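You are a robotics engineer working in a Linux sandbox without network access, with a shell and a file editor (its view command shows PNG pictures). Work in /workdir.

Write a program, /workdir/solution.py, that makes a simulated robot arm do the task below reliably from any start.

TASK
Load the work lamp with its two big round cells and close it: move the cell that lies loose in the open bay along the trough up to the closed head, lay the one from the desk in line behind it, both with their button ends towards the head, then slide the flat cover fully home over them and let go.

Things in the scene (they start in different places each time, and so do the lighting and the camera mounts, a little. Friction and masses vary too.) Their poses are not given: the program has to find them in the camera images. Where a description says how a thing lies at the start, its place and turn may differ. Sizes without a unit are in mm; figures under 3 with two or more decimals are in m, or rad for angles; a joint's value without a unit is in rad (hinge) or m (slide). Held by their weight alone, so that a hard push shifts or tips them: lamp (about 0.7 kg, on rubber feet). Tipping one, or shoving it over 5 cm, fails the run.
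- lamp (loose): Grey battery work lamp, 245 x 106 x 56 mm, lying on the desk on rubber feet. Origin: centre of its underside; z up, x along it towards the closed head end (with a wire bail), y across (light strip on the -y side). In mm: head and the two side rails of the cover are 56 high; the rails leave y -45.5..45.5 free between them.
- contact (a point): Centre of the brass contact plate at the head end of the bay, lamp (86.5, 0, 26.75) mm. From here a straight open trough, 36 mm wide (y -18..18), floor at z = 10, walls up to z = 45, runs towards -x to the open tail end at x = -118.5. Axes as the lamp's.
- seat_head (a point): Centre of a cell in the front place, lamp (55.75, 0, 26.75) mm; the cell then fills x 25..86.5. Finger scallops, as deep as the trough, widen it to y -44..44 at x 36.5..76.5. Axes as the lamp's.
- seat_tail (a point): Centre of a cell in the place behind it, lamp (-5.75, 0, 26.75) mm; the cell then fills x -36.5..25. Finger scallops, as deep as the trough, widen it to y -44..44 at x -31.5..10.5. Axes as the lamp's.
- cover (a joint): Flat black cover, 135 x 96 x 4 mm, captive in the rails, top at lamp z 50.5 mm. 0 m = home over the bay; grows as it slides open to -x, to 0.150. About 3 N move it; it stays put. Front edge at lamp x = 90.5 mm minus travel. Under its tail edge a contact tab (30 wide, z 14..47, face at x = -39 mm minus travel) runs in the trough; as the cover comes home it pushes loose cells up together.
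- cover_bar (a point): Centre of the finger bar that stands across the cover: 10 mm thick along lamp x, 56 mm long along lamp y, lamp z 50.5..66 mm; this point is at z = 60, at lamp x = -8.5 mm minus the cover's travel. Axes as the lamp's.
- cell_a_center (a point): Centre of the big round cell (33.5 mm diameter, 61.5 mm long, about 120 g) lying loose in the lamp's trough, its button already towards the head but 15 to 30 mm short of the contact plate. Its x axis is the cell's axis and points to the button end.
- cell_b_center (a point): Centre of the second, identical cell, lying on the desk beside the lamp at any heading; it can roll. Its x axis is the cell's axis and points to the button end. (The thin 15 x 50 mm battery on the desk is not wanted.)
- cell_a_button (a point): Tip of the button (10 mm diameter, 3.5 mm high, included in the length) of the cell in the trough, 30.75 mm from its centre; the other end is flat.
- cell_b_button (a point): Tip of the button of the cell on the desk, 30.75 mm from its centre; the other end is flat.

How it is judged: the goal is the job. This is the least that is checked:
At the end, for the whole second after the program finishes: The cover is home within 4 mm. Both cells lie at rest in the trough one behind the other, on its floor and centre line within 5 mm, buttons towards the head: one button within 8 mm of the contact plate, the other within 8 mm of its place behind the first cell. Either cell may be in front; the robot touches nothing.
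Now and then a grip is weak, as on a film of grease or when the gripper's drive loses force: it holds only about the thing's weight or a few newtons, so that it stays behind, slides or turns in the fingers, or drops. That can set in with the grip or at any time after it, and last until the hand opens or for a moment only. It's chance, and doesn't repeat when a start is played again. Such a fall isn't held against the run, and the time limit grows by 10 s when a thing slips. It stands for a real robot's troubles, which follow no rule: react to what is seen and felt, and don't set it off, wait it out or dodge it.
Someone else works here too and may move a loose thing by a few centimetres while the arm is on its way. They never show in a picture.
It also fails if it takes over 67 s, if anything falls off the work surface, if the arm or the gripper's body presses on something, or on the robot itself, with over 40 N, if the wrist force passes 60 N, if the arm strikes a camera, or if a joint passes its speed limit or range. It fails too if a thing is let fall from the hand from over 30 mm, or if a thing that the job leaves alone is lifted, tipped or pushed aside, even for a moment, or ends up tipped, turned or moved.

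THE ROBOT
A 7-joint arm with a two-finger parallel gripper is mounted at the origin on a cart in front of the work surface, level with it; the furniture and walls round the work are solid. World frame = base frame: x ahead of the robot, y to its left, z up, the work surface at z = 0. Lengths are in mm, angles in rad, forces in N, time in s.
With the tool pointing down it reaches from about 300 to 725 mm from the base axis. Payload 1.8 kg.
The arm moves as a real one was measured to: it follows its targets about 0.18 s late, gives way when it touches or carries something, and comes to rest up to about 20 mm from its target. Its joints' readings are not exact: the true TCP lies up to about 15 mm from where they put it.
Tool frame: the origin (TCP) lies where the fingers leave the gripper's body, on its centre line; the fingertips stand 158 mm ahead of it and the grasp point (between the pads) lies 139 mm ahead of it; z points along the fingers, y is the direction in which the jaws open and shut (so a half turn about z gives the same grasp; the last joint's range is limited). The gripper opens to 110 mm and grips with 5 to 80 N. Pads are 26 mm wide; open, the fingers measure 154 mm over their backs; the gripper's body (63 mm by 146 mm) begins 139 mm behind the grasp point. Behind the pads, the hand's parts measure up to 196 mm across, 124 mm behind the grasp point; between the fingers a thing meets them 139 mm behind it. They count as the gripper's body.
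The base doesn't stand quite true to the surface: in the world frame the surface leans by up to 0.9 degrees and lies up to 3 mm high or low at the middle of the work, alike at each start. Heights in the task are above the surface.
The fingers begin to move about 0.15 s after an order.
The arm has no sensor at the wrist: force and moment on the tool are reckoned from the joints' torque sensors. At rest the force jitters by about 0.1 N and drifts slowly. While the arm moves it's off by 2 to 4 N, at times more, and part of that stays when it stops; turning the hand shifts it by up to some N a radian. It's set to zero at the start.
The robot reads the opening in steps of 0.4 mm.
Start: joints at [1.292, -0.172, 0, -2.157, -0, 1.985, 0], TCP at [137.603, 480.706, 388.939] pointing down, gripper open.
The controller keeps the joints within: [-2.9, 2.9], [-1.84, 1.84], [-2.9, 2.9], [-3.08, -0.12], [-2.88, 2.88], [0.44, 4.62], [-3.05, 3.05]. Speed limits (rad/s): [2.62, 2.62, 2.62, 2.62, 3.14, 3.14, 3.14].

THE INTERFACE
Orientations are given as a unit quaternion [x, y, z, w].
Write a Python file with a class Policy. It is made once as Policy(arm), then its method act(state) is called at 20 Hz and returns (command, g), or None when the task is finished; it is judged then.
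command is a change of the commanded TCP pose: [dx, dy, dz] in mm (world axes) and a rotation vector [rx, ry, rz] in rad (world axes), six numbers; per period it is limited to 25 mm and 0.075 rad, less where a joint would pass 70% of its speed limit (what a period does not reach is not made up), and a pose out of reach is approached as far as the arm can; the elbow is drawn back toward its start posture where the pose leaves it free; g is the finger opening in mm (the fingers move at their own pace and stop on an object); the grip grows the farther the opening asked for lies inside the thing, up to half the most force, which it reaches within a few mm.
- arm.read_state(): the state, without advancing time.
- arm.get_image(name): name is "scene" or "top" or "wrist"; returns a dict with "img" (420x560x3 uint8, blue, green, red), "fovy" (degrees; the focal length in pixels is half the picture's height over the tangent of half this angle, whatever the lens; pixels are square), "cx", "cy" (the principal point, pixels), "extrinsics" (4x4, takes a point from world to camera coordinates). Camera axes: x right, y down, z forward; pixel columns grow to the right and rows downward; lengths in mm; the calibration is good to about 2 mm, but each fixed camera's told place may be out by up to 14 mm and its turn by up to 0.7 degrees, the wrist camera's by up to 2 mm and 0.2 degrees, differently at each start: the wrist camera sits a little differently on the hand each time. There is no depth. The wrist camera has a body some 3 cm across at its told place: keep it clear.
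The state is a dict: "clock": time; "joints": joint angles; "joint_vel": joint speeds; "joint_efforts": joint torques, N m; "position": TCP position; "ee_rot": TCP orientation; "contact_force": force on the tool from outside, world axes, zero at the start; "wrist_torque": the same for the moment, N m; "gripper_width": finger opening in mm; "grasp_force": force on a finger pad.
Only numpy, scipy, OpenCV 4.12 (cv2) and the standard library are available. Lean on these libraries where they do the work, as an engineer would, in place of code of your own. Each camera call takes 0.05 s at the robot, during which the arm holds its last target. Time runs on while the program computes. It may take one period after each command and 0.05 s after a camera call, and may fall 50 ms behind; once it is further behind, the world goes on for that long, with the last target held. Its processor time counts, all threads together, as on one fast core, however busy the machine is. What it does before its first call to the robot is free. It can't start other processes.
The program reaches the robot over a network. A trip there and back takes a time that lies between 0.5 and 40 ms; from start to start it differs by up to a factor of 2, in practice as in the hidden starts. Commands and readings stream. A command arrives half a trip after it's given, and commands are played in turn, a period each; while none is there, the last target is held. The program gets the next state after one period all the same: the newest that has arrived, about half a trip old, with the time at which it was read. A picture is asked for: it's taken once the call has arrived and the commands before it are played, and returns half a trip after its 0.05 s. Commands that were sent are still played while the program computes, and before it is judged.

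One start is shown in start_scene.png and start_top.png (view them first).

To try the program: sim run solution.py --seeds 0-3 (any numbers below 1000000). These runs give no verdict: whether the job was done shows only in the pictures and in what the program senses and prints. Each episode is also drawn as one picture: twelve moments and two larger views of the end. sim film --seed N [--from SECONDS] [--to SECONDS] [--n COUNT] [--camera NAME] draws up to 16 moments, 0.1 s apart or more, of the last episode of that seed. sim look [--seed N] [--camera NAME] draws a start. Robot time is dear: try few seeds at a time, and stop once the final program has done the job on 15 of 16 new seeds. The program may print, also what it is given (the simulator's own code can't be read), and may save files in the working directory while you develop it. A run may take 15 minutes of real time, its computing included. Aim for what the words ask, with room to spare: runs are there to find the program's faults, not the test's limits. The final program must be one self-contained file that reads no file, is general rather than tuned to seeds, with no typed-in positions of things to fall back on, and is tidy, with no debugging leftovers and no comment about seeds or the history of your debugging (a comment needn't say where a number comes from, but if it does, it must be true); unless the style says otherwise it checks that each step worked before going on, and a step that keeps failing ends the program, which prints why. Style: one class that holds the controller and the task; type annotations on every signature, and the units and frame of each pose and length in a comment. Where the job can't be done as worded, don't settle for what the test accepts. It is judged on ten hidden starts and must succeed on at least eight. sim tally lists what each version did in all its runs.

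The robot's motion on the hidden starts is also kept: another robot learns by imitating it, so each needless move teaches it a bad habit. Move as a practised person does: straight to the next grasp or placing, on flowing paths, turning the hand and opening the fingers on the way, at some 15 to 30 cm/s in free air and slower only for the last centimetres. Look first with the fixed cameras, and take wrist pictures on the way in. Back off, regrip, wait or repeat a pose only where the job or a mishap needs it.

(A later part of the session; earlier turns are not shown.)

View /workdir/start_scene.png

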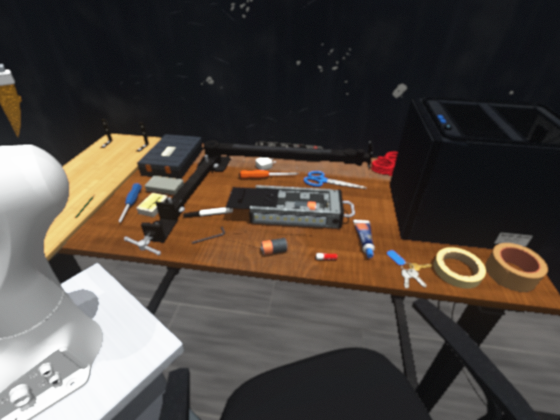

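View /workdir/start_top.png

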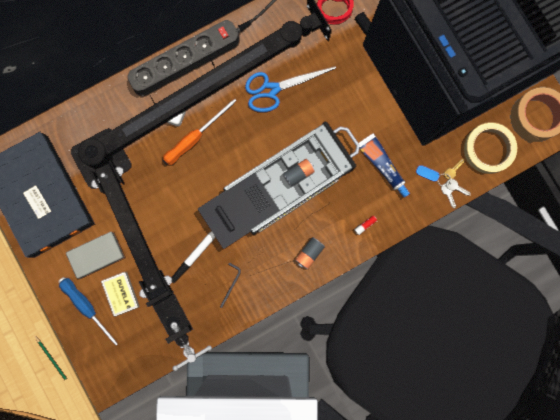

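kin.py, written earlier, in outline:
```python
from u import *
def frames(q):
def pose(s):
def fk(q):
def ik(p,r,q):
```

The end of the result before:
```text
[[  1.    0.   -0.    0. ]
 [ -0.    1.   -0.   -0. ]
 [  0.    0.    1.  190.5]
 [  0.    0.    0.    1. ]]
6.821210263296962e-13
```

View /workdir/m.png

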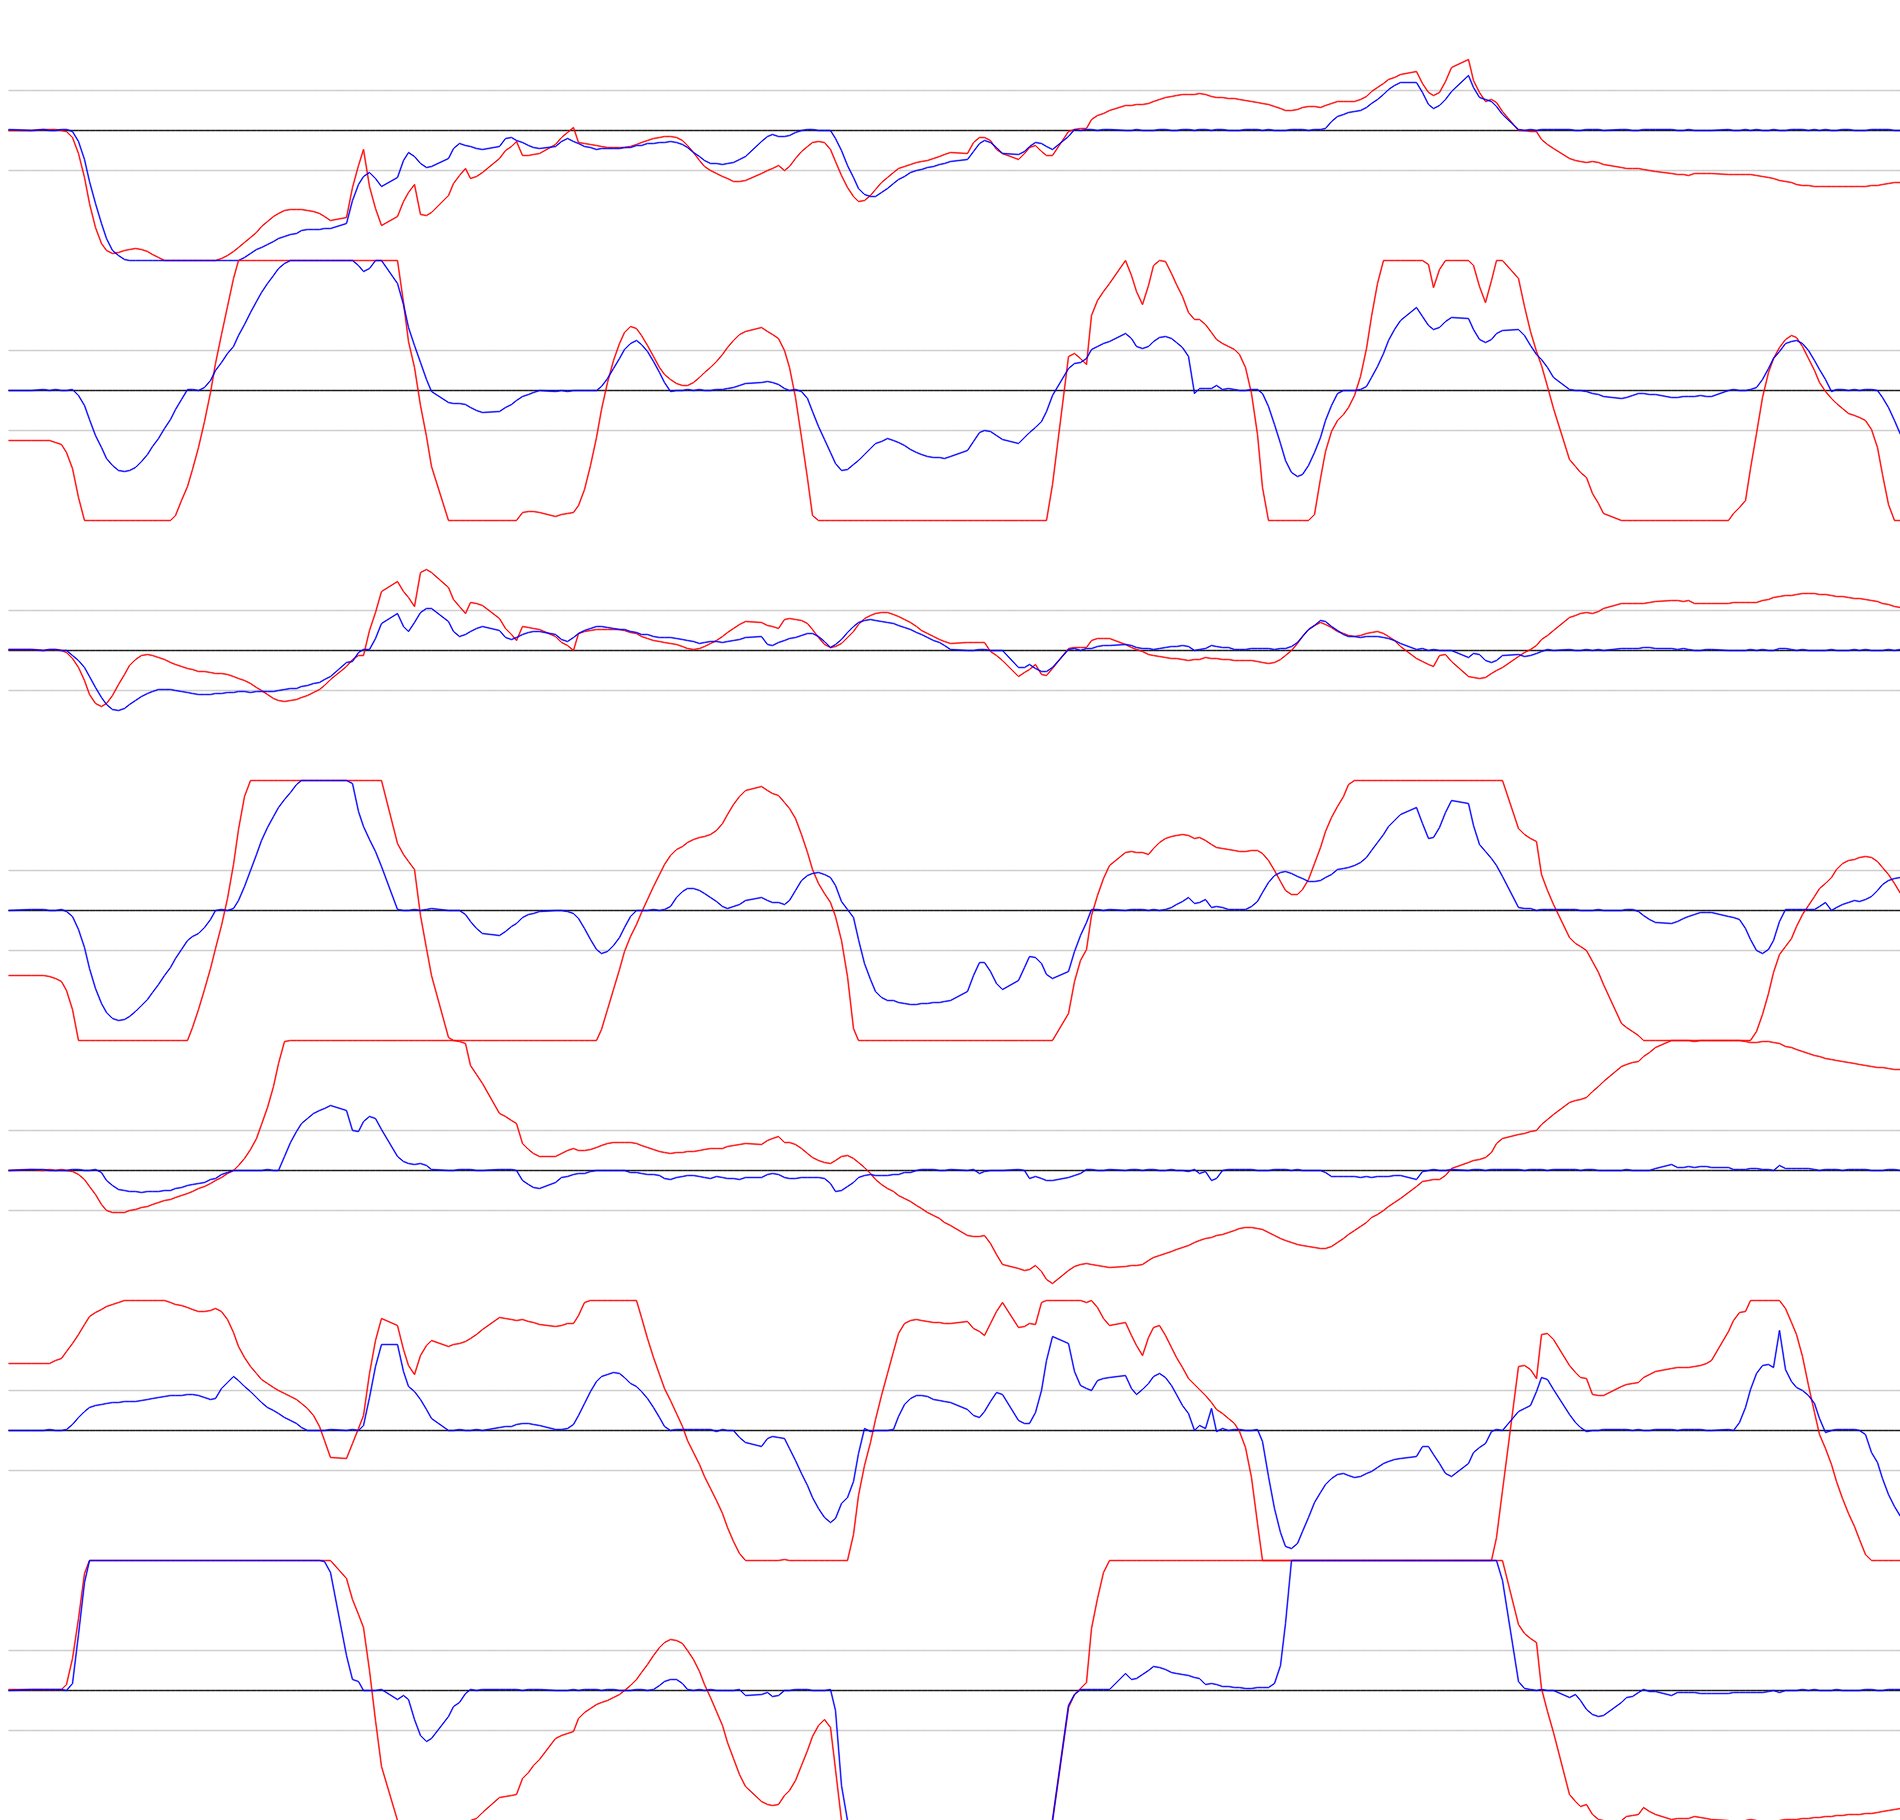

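```bash
cd /workdir; cat > id2.py <<'E'
from kin import *
from scipy.optimize import least_squares
L,t,Q,C=series('089332')
V=np.array([l['s']['joint_vel'] for l in L]);Acc=np.gradient(V,t,axis=0)
JJ=[];
for q in Q:
    F=frames(q);p=F[-1][:3,3]+F[-1][:3,2]*107
    JJ.append(np.array([np.r_[np.cross(f[:3,2],p-f[:3,3])/1000,f[:3,2]] for f in F]).T)
JJ=np.array(JJ);N=np.array([np.linalg.svd(J)[2][-1] for J in JJ]);N*=np.sign(N[:,:1])
ts=np.r_[t[1:],t[-1]+.05]
tk=np.c_[ts-.05,ts-1e-6].ravel();ck=np.stack([np.vstack([C[:1],C[:-1]]),C],1).reshape(-1,7)
Kq=np.array([40,30,50,25,35,25,10.]);Dq=np.array([4,6,5,5,3,2,1.])
def tau(x):
    e=np.stack([np.interp(t-x[0],tk,c) for c in ck.T],1)-Q
    Kx=np.repeat(x[1:3],3);Dx=np.repeat(x[3:5],3)
    w=np.einsum('nij,nj->ni',JJ,e)*Kx-np.einsum('nij,nj->ni',JJ,V)*Dx
    return np.einsum('nij,ni->nj',JJ,w)+Kq*e-Dq*V*x[5]-Acc*np.array([1,1.5,1,1,.1,.1,.05])*x[6]
mv=(np.abs(V)>.012)
for j in (0,2,4): mv[:,j]=False
def res(x): return (tau(x)-x[7:14]*np.sign(V)-x[14:21])[mv]
r=least_squares(res,np.r_[.08,750,15,37,2,1,1,np.ones(7),np.zeros(7)],loss='soft_l1',f_scale=.1,x_scale='jac');print(r.x,np.std(r.fun))
T=tau(r.x)
W,H=1900,240;im=np.full((H*7,W,3),255,np.uint8)
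for j in range(7):
    e=T[:,j];v=V[:,j]
    for y,c in ((0*e,(0,0,0)),(0*e+50,(200,200,200)),(0*e-50,(200,200,200)),(e*50,(0,0,255)),(v*300,(255,0,0))):
        cv2.polylines(im,[np.c_[t/t[-1]*W,H*j+H/2-np.clip(y,-H/2,H/2)].astype(np.int32)],False,c,1,cv2.LINE_AA)
cv2.imwrite('m.png',im)
E
python3 id2.py
```

View /workdir/m.png

```text
[  0.124  34.726   4.834  -4.389   0.518   0.87    0.304  66.901   0.551 -31.6     0.505 162.067   0.752   0.342  11.78   -0.444  -0.     -0.106  -0.     -0.181   0.028] 0.1756556641178978
```

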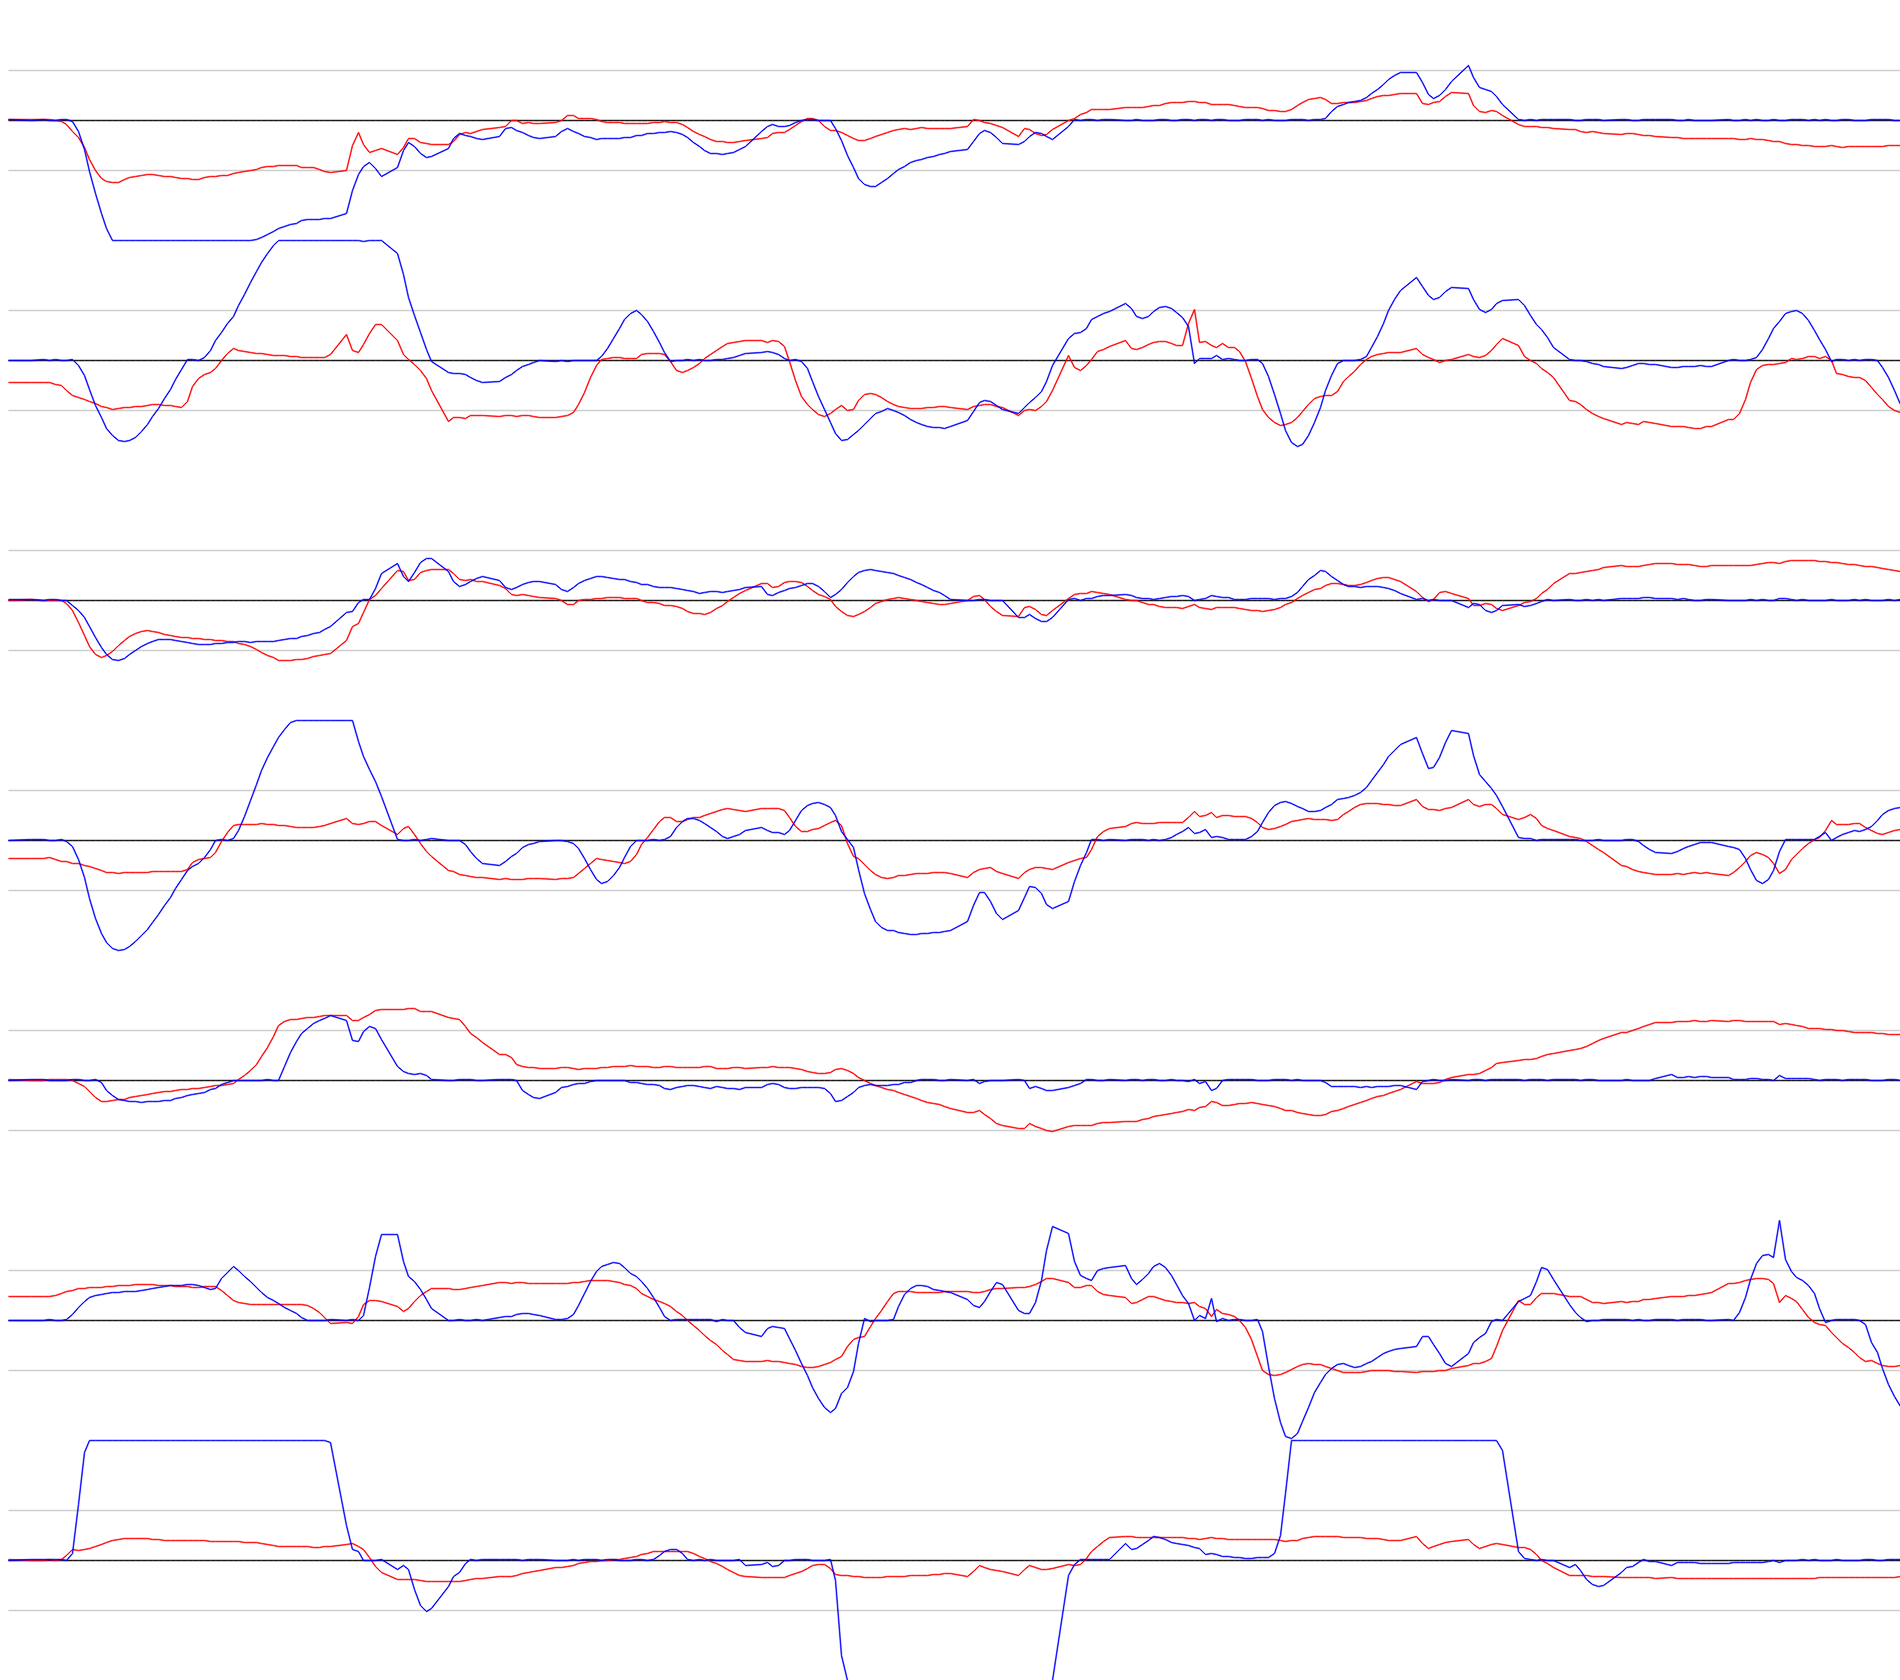

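```bash
cd /workdir; cat > arm_model.py <<'E'
from kin import *
from scipy.optimize import least_squares
MS=[4.97,0.647,3.23,3.59,1.23,1.67,2.2];CM=np.array([[4,2,-48],[-3,-29,3],[27,39,-66],[-53,104,27],[-12,41,-38],[60,-14,-10],[0,0,140.]])
Q0=np.array([1.292,-0.172,0,-2.157,0,1.985,0])
def mats(q):
    F=frames(q);Z=np.array([f[:3,2] for f in F]);O=np.array([f[:3,3] for f in F]);M=np.zeros((7,7));G=[]
    for i,(m,c) in enumerate(zip(MS,CM)):
        p=F[i][:3,:3]@c+O[i];Jv=np.cross(Z,p-O)/1000;Jv[i+1:]=0;Jw=Z.copy();Jw[i+1:]=0;M+=m*Jv@Jv.T+.004*m*Jw@Jw.T*(.5 if i==6 else 1)
    p=O[-1]+Z[-1]*107;Jv=np.cross(Z,p-O)/1000
    return M,Jv@Jv.T,Z@Z.T,Jv[:,2]
def step_ik(q,p,r,k):
    T,J=fk(q);J=J*np.r_[[1e-3]*3,1,1,1][:,None];q=q+k*(np.eye(7)-np.linalg.pinv(J)@J)@(Q0-q)
    for _ in range(2):
        T,J=fk(q);q=q+np.linalg.pinv(J)@np.r_[p-T[:3,3],(r*R.from_matrix(T[:3,:3]).inv()).as_rotvec()]
    return q
def targets(cmds,k,q0):
    q=q0.copy();T=fk(q)[0];p=T[:3,3];r=R.from_matrix(T[:3,:3]);C=[]
    for c in cmds:
        p=p+c[:3];r=R.from_rotvec(c[3:]*min(1,.075/(np.linalg.norm(c[3:])+1e-12)))*r;q=step_ik(q,p,r,k);C.append(q)
    return np.array(C)
def data(k):
    if k=='probe':
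        log=pickle.load(open('probe0.pkl','rb'))[0][:-1];S=[l[0] for l in log];p=S[0]['position'];r=R.from_quat(S[0]['ee_rot']);cm=[]
        for l in log:
            r2=R.from_euler('ZX',[l[2],np.pi]);cm.append(np.r_[l[1]-p,(r2*r.inv()).as_rotvec()]);p=l[1];r=r2
    else:
        L=pickle.load(open('runs/%s.pkl'%k,'rb'))['log'][:-1];S=[l['s'] for l in L];cm=[l['cmd'] for l in L]
    return np.array([s['clock'] for s in S]),np.array([s['joints'] for s in S]),np.array(cm)
DT=.01
def dyn(X,q,v,qd,M,Av,Aw,gz):
    # X: batch of parameters
    I=np.eye(7);Kq,Dq,Fr,b=np.exp(X[:,0:7]),np.exp(X[:,7:14]),np.exp(X[:,14:21]),X[:,21:28]
    Kx,Kr,Dx,Dr,arm,ms=np.exp(X[:,28:34]).T[:,:,None,None]
    K=Kq[:,:,None]*I+Kx*Av+Kr*Aw;D=Dq[:,:,None]*I+Dx*Av+Dr*Aw;MM=ms*M+arm*I
    rhs=np.einsum('bij,bj->bi',MM,v)+DT*(np.einsum('bij,bj->bi',K,qd-q)+b+X[:,35:36]*gz)
    A=MM+DT*D+DT*DT*K;w=v.copy();d=np.einsum('bii->bi',A)
    for _ in range(4):
        for j in range(7):
            r=rhs[:,j]-np.einsum('bj,bj->b',A[:,j],w)+d[:,j]*w[:,j];w[:,j]=np.sign(r)*np.maximum(np.abs(r)-DT*Fr[:,j],0)/d[:,j]
    return q+DT*w,w
def prep(k,gain,nominal,tmax=99):
    t,Q,cm=data(k);m=t<tmax;t,Q,cm=t[m],Q[m],cm[m];q0=Q0 if nominal else Q[0];C=targets(cm,gain,q0);ts=np.r_[t[1:],t[-1]+.05]
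    tk=np.c_[ts-.05,ts-1e-6].ravel();ck=np.stack([np.vstack([q0,C[:-1]]),C],1).reshape(-1,7)
    tt=np.arange(t[0],t[-1]+DT,DT);Ms=[mats(q) for q in Q];idx=np.clip(np.searchsorted(t,tt),0,len(t)-1)
    JT=[]
    for q in Q:
        T,J=fk(q);J=J.copy();J[:3]+=np.cross(J[3:].T,T[:3,2]*158).T;J[3:]*=100;JT.append(J)
    return t,Q,tk,ck,tt,Ms,idx,np.array(JT)
def simulate(X,P):
    t,Q,tk,ck,tt,Ms,idx,JT=P
    QD=np.stack([np.interp(tt[:,None]-X[:,34],tk,c) for c in ck.T],2)
    q=np.tile(Q[0],(len(X),1));v=q*0;o=[]
    for i in range(len(tt)):
        o.append(q);q,v=dyn(X,q,v,QD[i],*Ms[idx[i]])
    o=np.array(o);f=(t-tt[0])/DT;i=np.minimum(f.astype(int),len(tt)-2);f=(f-i)[:,None,None]
    E=o[i]*(1-f)+o[i+1]*f-Q[:,None]
    return np.concatenate([np.einsum('nij,nbj->nbi',JT,E),E*40],2).transpose(1,0,2)
X0=np.r_[np.log([40,30,50,25,35,25,10.]),np.log([4,6,5,5,3,2,1.]),np.log([.6,.6,.6,.6,.6,.6,.35]),np.zeros(7),np.log([100,8,10,1,.1,1]),.07,0]
SG=np.r_[np.full(7,.3),np.full(7,.4),np.ones(7),np.full(7,.3),2,2,2,2,1,.3,.05,2]
def fit(Ps,x0=X0,n=14):
    def F(X): return np.concatenate([simulate(X,P).reshape(len(X),-1) for P in Ps]+[(X-X0)/SG*3],1)
    def jac(x):
        r=F(np.vstack([x,x+np.diag(SG*.01)]));return ((r[1:]-r[0])/(SG*.01)[:,None]).T
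    return least_squares(lambda x:F(x[None])[0],x0,jac,x_scale=SG,max_nfev=n,loss='soft_l1',f_scale=2)
def show(x):
    for n,v in (('K',np.exp(x[:7])),('D',np.exp(x[7:14])),('F',np.exp(x[14:21])),('b',x[21:28]),('Kx Kr Dx Dr arm ms',np.exp(x[28:34])),('delay,load',x[34:])):print(n,v)
if __name__=='__main__':
    import sys
    g,nom=float(sys.argv[1]),int(sys.argv[2])
    Ps=[prep('089332',g,nom),prep('probe',g,nom,17)]
    r=fit(Ps);print(g,nom,r.cost,[simulate(r.x[None],P)[0].std(0) for P in Ps]);show(r.x);np.save('x_%s_%d'%(g,nom),r.x)
E
export OPENBLAS_NUM_THREADS=1; time (for a in "0.02 0" "0.02 1" "0.04 0" "0.04 1"; do python3 arm_model.py $a > "o_$a.txt" 2>&1 & done; wait); cat o_*.txt
```

```text
0.02 0 52351.25330435683 [array([12.287,  6.174, 13.21 ,  3.409,  4.193,  0.979,  8.247,  0.809,  8.517,  0.326,  3.96 ,  0.906,  3.103]), array([6.282, 7.756, 9.359, 3.224, 2.036, 1.273, 7.483, 0.82 , 7.615, 0.368, 3.195, 0.416, 2.473])]
K [ 6.952 56.578 10.072 31.394 19.616 23.927  6.268]
D [3.929 6.194 1.927 6.763 2.507 2.088 0.861]
F [0.28  3.544 0.387 0.452 1.349 1.015 0.282]
b [-2.031  0.245  3.009 -0.304 -0.859  0.555  0.198]
Kx Kr Dx Dr arm ms [93.666  7.821 10.144  1.589  0.172  0.328]
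delay,load [0.035 1.545]
0.02 1 32463.158562759498 [array([12.62 ,  5.243, 13.786,  2.335,  3.824,  0.837,  3.084,  0.864,  3.035,  0.358,  1.293,  0.977,  1.222]), array([ 7.353,  4.876, 10.676,  2.111,  2.232,  0.847,  3.338,  0.992,  3.278,  0.417,  1.391,  0.493,  1.264])]
K [ 1.873 77.558  3.585 78.421  8.866 32.359  4.201]
D [ 9.886  4.975  6.516 15.704  1.835  1.407  0.533]
F [1.908 7.002 0.377 0.545 2.038 1.841 0.59 ]
b [-2.129  0.787  2.865 -0.025 -0.418  1.19   0.078]
Kx Kr Dx Dr arm ms [348.185  37.206  26.347   6.105   0.194   0.585]
delay,load [0.066 1.685]
0.04 0 57064.088215453376 [array([12.795,  6.252, 13.982,  2.728,  4.253,  1.062,  8.639,  0.884,  8.846,  0.396,  4.081,  0.976,  3.18 ]), array([6.84 , 6.178, 9.647, 3.013, 2.145, 1.265, 8.064, 0.844, 8.011, 0.387, 3.449, 0.438, 2.631])]
K [ 8.209 65.811 11.657 34.587 16.756 22.909  6.526]
D [3.029 8.139 2.094 7.282 2.594 1.939 1.032]
F [0.426 3.694 0.407 0.487 1.139 1.02  0.349]
b [-2.042  0.176  2.905 -0.358 -0.801  0.581  0.186]
Kx Kr Dx Dr arm ms [62.841 12.388  6.433  2.463  0.253  0.224]
delay,load [0.024 1.599]
0.04 1 60901.573283303354 [array([13.032,  6.43 , 14.206,  2.576,  4.286,  0.981,  8.915,  0.911,  9.192,  0.426,  4.201,  0.958,  3.125]), array([ 7.11 ,  6.793, 10.436,  3.05 ,  2.327,  1.298,  8.214,  0.952,  8.257,  0.407,  3.682,  0.415,  2.81 ])]
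K [ 7.726 60.595 13.499 28.517 19.786 20.186  6.267]
D [3.089 8.154 2.154 5.888 3.237 1.833 1.163]
F [0.295 3.425 0.47  0.526 1.143 0.854 0.305]
b [-1.925  0.469  2.949 -0.112 -0.625  0.556  0.14 ]
Kx Kr Dx Dr arm ms [63.13   6.463  8.541  1.376  0.249  0.277]
delay,load [0.01  0.541]

real	0m25.491s
user	1m38.873s
sys	0m0.345s
```

```bash
cd /workdir; python3 -c "
from arm_model import *
t,Q,cm=data('089332')
Cs=[targets(cm,k,Q0) for k in (0,.01,.02,.05)]
for i in range(0,len(t)-5,10): print('%.2f'%t[i],Q[i+4],'|',*[c[i][[0,2,4]] for c in Cs],Cs[2][i][[1,3,5,6]])
"
```

```text
0.07 [ 1.292 -0.162 -0.    -2.156  0.     1.985 -0.   ] | [ 1.292  0.    -0.   ] [ 1.292  0.    -0.   ] [ 1.292  0.    -0.   ] [ 1.292  0.    -0.   ] [-0.185 -2.173  2.001  0.   ]
0.78 [ 1.221 -0.206 -0.039 -2.232 -0.003  2.01   0.16 ] | [ 1.193 -0.053 -0.017] [ 1.193 -0.052 -0.017] [ 1.193 -0.052 -0.017] [ 1.193 -0.052 -0.017] [-0.285 -2.307  2.04   0.234]
1.28 [ 1.004 -0.315 -0.12  -2.385 -0.038  2.061  0.511] | [ 0.992 -0.142 -0.059] [ 0.991 -0.141 -0.059] [ 0.99  -0.14  -0.058] [ 0.986 -0.137 -0.057] [-0.361 -2.428  2.088  0.599]
1.78 [ 0.772 -0.309 -0.192 -2.422 -0.059  2.12   0.834] | [ 0.792 -0.245 -0.086] [ 0.789 -0.242 -0.085] [ 0.786 -0.239 -0.084] [ 0.78  -0.234 -0.082] [-0.301 -2.417  2.141  0.923]
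2.28 [ 0.571 -0.168 -0.262 -2.334 -0.058  2.176  1.129] | [ 0.642 -0.362 -0.05 ] [ 0.641 -0.361 -0.05 ] [ 0.641 -0.361 -0.05 ] [ 0.646 -0.366 -0.051] [-0.114 -2.272  2.177  1.199]
2.78 [ 0.377  0.132 -0.32  -2.047  0.045  2.18   1.362] | [ 0.524 -0.469  0.092] [ 0.536 -0.482  0.094] [ 0.549 -0.495  0.097] [ 0.583 -0.531  0.106] [ 0.168 -2.005  2.158  1.369]
3.47 [ 0.289  0.338 -0.283 -1.973  0.1    2.281  1.351] | [ 0.447 -0.454  0.212] [ 0.477 -0.487  0.228] [ 0.503 -0.515  0.242] [ 0.561 -0.578  0.275] [ 0.36  -1.97   2.28   1.237]
4.06 [ 0.234  0.311 -0.222 -1.994  0.102  2.292  1.308] | [ 0.455 -0.454  0.198] [ 0.507 -0.509  0.222] [ 0.547 -0.552  0.241] [ 0.621 -0.63   0.279] [ 0.307 -2.028  2.297  1.198]
4.66 [ 0.206  0.299 -0.192 -2.008  0.082  2.3    1.308] | [ 0.463 -0.46   0.176] [ 0.534 -0.534  0.208] [ 0.583 -0.586  0.231] [ 0.658 -0.666  0.271] [ 0.303 -2.039  2.303  1.199]
5.25 [ 0.179  0.313 -0.159 -2.051  0.079  2.364  1.308] | [ 0.453 -0.443  0.214] [ 0.535 -0.529  0.262] [ 0.588 -0.584  0.294] [ 0.654 -0.655  0.338] [ 0.375 -2.055  2.37   1.169]
5.75 [ 0.155  0.355 -0.135 -2.049  0.071  2.401  1.314] | [ 0.446 -0.44   0.224] [ 0.542 -0.541  0.285] [ 0.596 -0.599  0.322] [ 0.655 -0.662  0.365] [ 0.414 -2.025  2.365  1.162]
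6.25 [ 0.108  0.356 -0.121 -2.029  0.059  2.401  1.315] | [ 0.41  -0.447  0.23 ] [ 0.517 -0.561  0.3  ] [ 0.571 -0.619  0.338] [ 0.619 -0.672  0.375] [ 0.436 -1.991  2.329  1.115]
6.84 [ 0.086  0.364 -0.098 -2.003  0.047  2.364  1.307] | [ 0.422 -0.45   0.208] [ 0.543 -0.581  0.28 ] [ 0.598 -0.64   0.316] [ 0.639 -0.685  0.344] [ 0.408 -1.98   2.28   1.117]
7.34 [ 0.052  0.267 -0.073 -1.982  0.027  2.254  1.126] | [ 0.407 -0.454  0.13 ] [ 0.55  -0.605  0.183] [ 0.608 -0.667  0.207] [ 0.642 -0.704  0.223] [ 0.267 -2.029  2.227  0.895]
7.84 [-0.037  0.174 -0.032 -2.126  0.021  2.275  0.406] | [ 0.343 -0.42   0.066] [ 0.498 -0.578  0.094] [ 0.556 -0.636  0.106] [ 0.584 -0.665  0.113] [ 0.129 -2.196  2.299  0.22 ]
8.44 [-0.093  0.055 -0.025 -2.287  0.02   2.324 -0.364] | [ 0.301 -0.424  0.005] [ 0.468 -0.591  0.005] [ 0.524 -0.647  0.004] [ 0.552 -0.676  0.004] [-0.002 -2.342  2.35  -0.455]
9.03 [-0.136 -0.017 -0.05  -2.437  0.009  2.425 -0.956] | [ 0.278 -0.468 -0.035] [ 0.46  -0.65  -0.051] [ 0.519 -0.71  -0.057] [ 0.556 -0.748 -0.061] [-0.054 -2.459  2.439 -0.942]
9.62 [-0.136  0.067 -0.045 -2.456  0.007  2.524 -0.948] | [ 0.285 -0.458  0.051] [ 0.474 -0.644  0.085] [ 0.528 -0.697  0.096] [ 0.551 -0.72   0.101] [ 0.096 -2.442  2.532 -0.992]
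10.22 [-0.136  0.14  -0.041 -2.45   0.007  2.588 -0.919] | [ 0.279 -0.441  0.12 ] [ 0.455 -0.61   0.183] [ 0.491 -0.645  0.198] [ 0.481 -0.636  0.194] [ 0.185 -2.431  2.586 -1.034]
10.72 [-0.136  0.142 -0.038 -2.444  0.007  2.589 -0.911] | [ 0.282 -0.445  0.108] [ 0.455 -0.614  0.162] [ 0.479 -0.637  0.17 ] [ 0.453 -0.612  0.161] [ 0.162 -2.429  2.566 -1.008]
11.22 [-0.136  0.064 -0.031 -2.396  0.007  2.467 -0.762] | [ 0.304 -0.463  0.003] [ 0.491 -0.649  0.007] [ 0.514 -0.672  0.007] [ 0.497 -0.656  0.007] [ 0.014 -2.391  2.412 -0.669]
11.72 [-0.118  0.031  0.002 -2.332 -0.001  2.379 -0.042] | [ 0.336 -0.443  0.005] [ 0.53  -0.638  0.017] [ 0.555 -0.663  0.018] [ 0.555 -0.663  0.018] [ 0.039 -2.291  2.33   0.069]
12.22 [-0.043  0.139  0.014 -2.169 -0.011  2.32   0.778] | [ 0.399 -0.434  0.075] [ 0.594 -0.636  0.129] [ 0.619 -0.662  0.137] [ 0.626 -0.669  0.14 ] [ 0.196 -2.116  2.267  0.755]
12.91 [ 0.028  0.264  0.004 -2.005 -0.011  2.268  1.398] | [ 0.455 -0.45   0.162] [ 0.641 -0.652  0.259] [ 0.664 -0.677  0.272] [ 0.673 -0.687  0.278] [ 0.367 -1.958  2.22   1.266]
13.50 [ 0.03   0.331 -0.    -1.996 -0.011  2.321  1.417] | [ 0.442 -0.432  0.186] [ 0.631 -0.635  0.293] [ 0.654 -0.66   0.308] [ 0.667 -0.675  0.317] [ 0.381 -1.995  2.297  1.192]
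14.19 [ 0.03   0.321  0.001 -1.998 -0.011  2.322  1.388] | [ 0.444 -0.43   0.182] [ 0.645 -0.642  0.285] [ 0.669 -0.668  0.299] [ 0.684 -0.685  0.309] [ 0.348 -2.026  2.299  1.17 ]
14.78 [ 0.03   0.307  0.003 -2.016 -0.003  2.322  1.38 ] | [ 0.445 -0.429  0.185] [ 0.653 -0.648  0.287] [ 0.678 -0.675  0.301] [ 0.693 -0.691  0.31 ] [ 0.334 -2.041  2.304  1.166]
15.38 [ 0.03   0.329  0.003 -2.055 -0.001  2.395  1.377] | [ 0.428 -0.406  0.233] [ 0.627 -0.615  0.359] [ 0.65  -0.639  0.376] [ 0.664 -0.654  0.386] [ 0.411 -2.053  2.376  1.114]
15.88 [ 0.03   0.373  0.003 -2.053 -0.     2.434  1.377] | [ 0.42  -0.401  0.242] [ 0.618 -0.611  0.376] [ 0.641 -0.635  0.393] [ 0.656 -0.651  0.404] [ 0.443 -2.028  2.363  1.103]
```

```bash
cd /workdir; sed -i 's/@(Q0-q)/@((Q0-q)*np.array([0,1,1,1,1,1,0]))/' arm_model.py; python3 -c "
from arm_model import *
t,Q,cm=data('089332')
Cs=[targets(cm,k,Q0) for k in (.02,.03,.04,.05)]
for i in range(0,len(t)-5,14): print('%.2f'%t[i],Q[i+4][[0,2,4]],'|',*[c[i][[0,2,4]] for c in Cs])
"; rm o_*; export OPENBLAS_NUM_THREADS=1; time (for a in "0.025 0" "0.025 1" "0.035 0" "0.035 1"; do python3 arm_model.py $a > "o_$a.txt" 2>&1 & done; wait); cat o_*.txt
```

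```text
0.07 [ 1.292 -0.     0.   ] | [ 1.292  0.    -0.   ] [ 1.292  0.    -0.   ] [ 1.292  0.    -0.   ] [ 1.292  0.    -0.   ]
0.98 [ 1.136 -0.077 -0.016] | [ 1.112 -0.084 -0.032] [ 1.111 -0.083 -0.032] [ 1.109 -0.081 -0.031] [ 1.107 -0.079 -0.03 ]
1.68 [ 0.818 -0.177 -0.057] | [ 0.805 -0.2   -0.075] [ 0.794 -0.19  -0.071] [ 0.784 -0.18  -0.068] [ 0.774 -0.171 -0.064]
2.38 [ 0.537 -0.275 -0.049] | [ 0.555 -0.324 -0.025] [ 0.528 -0.297 -0.023] [ 0.505 -0.274 -0.021] [ 0.484 -0.253 -0.02 ]
3.17 [ 0.309 -0.3    0.095] | [ 0.358 -0.355  0.144] [ 0.318 -0.312  0.126] [ 0.284 -0.275  0.112] [ 0.254 -0.243  0.099]
4.06 [ 0.234 -0.222  0.102] | [ 0.298 -0.289  0.133] [ 0.243 -0.231  0.111] [ 0.199 -0.185  0.094] [ 0.163 -0.149  0.081]
4.95 [ 0.197 -0.181  0.08 ] | [ 0.263 -0.248  0.098] [ 0.2   -0.184  0.073] [ 0.155 -0.136  0.056] [ 0.121 -0.101  0.042]
5.65 [ 0.159 -0.139  0.073] | [ 0.223 -0.205  0.098] [ 0.161 -0.141  0.065] [ 0.119 -0.098  0.042] [ 0.09  -0.068  0.027]
6.35 [ 0.093 -0.111  0.056] | [ 0.157 -0.183  0.088] [ 0.096 -0.119  0.055] [ 0.057 -0.079  0.035] [ 0.033 -0.053  0.022]
7.14 [ 0.083 -0.088  0.035] | [ 0.137 -0.155  0.05 ] [ 0.075 -0.089  0.028] [ 0.039 -0.051  0.015] [ 0.018 -0.029  0.008]
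7.84 [-0.037 -0.032  0.021] | [ 0.015 -0.088  0.016] [-0.045 -0.027  0.007] [-0.077  0.005  0.003] [-0.094  0.022  0.   ]
8.64 [-0.115 -0.031  0.019] | [-0.051 -0.097 -0.001] [-0.106 -0.042  0.003] [-0.132 -0.016  0.005] [-0.144 -0.004  0.005]
9.53 [-0.136 -0.046  0.007] | [-0.075 -0.102 -0.002] [-0.127 -0.051 -0.006] [-0.15  -0.028 -0.008] [-0.16  -0.018 -0.009]
10.32 [-0.136 -0.041  0.007] | [-0.085 -0.086  0.013] [-0.132 -0.04   0.001] [-0.152 -0.02  -0.005] [-0.16  -0.012 -0.007]
11.02 [-0.136 -0.037  0.007] | [-0.095 -0.077  0.001] [-0.139 -0.033 -0.002] [-0.156 -0.016 -0.003] [-0.163 -0.009 -0.003]
11.72 [-0.118  0.002 -0.001] | [-0.062 -0.043 -0.013] [-0.102 -0.004 -0.014] [-0.116  0.011 -0.015] [-0.121  0.016 -0.015]
12.51 [-0.004  0.012 -0.011] | [ 0.043 -0.04  -0.006] [ 0.011 -0.007 -0.015] [ 0.001  0.003 -0.018] [-0.001  0.006 -0.019]
13.40 [ 0.03  -0.    -0.011] | [ 0.067 -0.038  0.011] [ 0.04  -0.01  -0.001] [ 0.033 -0.002 -0.004] [ 0.031 -0.001 -0.005]
14.29 [ 0.03   0.002 -0.009] | [ 0.055 -0.022  0.023] [0.031 0.002 0.014] [0.025 0.008 0.012] [0.025 0.009 0.012]
15.18 [ 0.03   0.003 -0.002] | [ 0.048 -0.015  0.031] [0.028 0.005 0.022] [0.024 0.009 0.02 ] [0.024 0.01  0.02 ]
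15.88 [ 0.03   0.003 -0.   ] | [ 0.044 -0.012  0.03 ] [0.028 0.005 0.021] [0.025 0.008 0.019] [0.025 0.008 0.019]
0.025 0 1635.2856486430421 [array([1.236, 1.434, 1.455, 0.739, 0.362, 0.332, 0.523, 0.127, 0.572, 0.096, 0.615, 0.147, 0.482]), array([0.548, 0.75 , 0.545, 0.389, 0.255, 0.162, 0.776, 0.08 , 0.845, 0.092, 0.371, 0.118, 0.309])]
K [40.158 29.208 49.347 23.465 33.947 20.051  9.868]
D [3.734 5.881 4.807 4.808 1.328 1.598 0.805]
F [0.795 1.017 0.648 0.778 1.065 0.589 0.378]
b [-0.936  0.517  1.042  0.081 -0.478  0.067  0.005]
Kx Kr Dx Dr arm ms [313.803  15.062  26.321   2.004   0.047   0.891]
delay,load [ 0.102 -0.86 ]
0.025 1 1281.6905134227095 [array([1.236, 0.883, 1.43 , 0.357, 0.331, 0.193, 0.538, 0.117, 0.576, 0.064, 0.366, 0.127, 0.244]), array([0.449, 0.758, 0.509, 0.26 , 0.143, 0.157, 0.751, 0.073, 0.777, 0.044, 0.228, 0.044, 0.14 ])]
K [35.809 25.27  61.41  23.423 36.621 18.217 10.202]
D [4.186 5.245 4.767 4.628 1.712 1.287 0.855]
F [0.72  0.961 0.701 0.794 0.91  0.575 0.408]
b [-0.879  0.87   1.34  -0.03  -0.211  0.094 -0.008]
Kx Kr Dx Dr arm ms [306.91   14.43   26.871   1.965   0.063   0.848]
delay,load [ 0.099 -2.02 ]
0.035 0 918.5223768289445 [array([1.221, 0.864, 1.456, 0.514, 0.378, 0.209, 0.128, 0.122, 0.177, 0.102, 0.323, 0.157, 0.314]), array([0.531, 0.594, 0.539, 0.467, 0.282, 0.087, 0.162, 0.095, 0.216, 0.103, 0.254, 0.128, 0.233])]
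K [46.469 29.16  28.142 23.323 44.603 21.806 10.384]
D [3.525 6.094 4.629 5.089 2.217 1.824 0.9  ]
F [1.049 1.054 0.423 0.828 1.148 0.629 0.417]
b [-0.003  0.483 -0.074  0.14  -0.451  0.074 -0.033]
Kx Kr Dx Dr arm ms [345.181  15.07   29.996   2.032   0.056   0.974]
delay,load [ 0.097 -1.055]
0.035 1 586.2688926434347 [array([1.224, 0.454, 1.412, 0.121, 0.323, 0.084, 0.073, 0.104, 0.093, 0.063, 0.054, 0.127, 0.046]), array([0.398, 0.319, 0.477, 0.11 , 0.081, 0.055, 0.078, 0.067, 0.098, 0.043, 0.041, 0.038, 0.034])]
K [40.442 26.356 45.541 24.322 43.914 20.044 10.759]
D [3.949 5.583 5.083 4.993 2.45  1.464 0.948]
F [0.775 1.03  0.563 0.863 0.909 0.629 0.459]
b [ 0.058  0.84  -0.006  0.048 -0.156  0.117 -0.047]
Kx Kr Dx Dr arm ms [344.215  15.433  30.592   2.062   0.063   0.96 ]
delay,load [ 0.097 -2.446]

real	0m25.562s
user	1m40.436s
sys	0m0.297s
```

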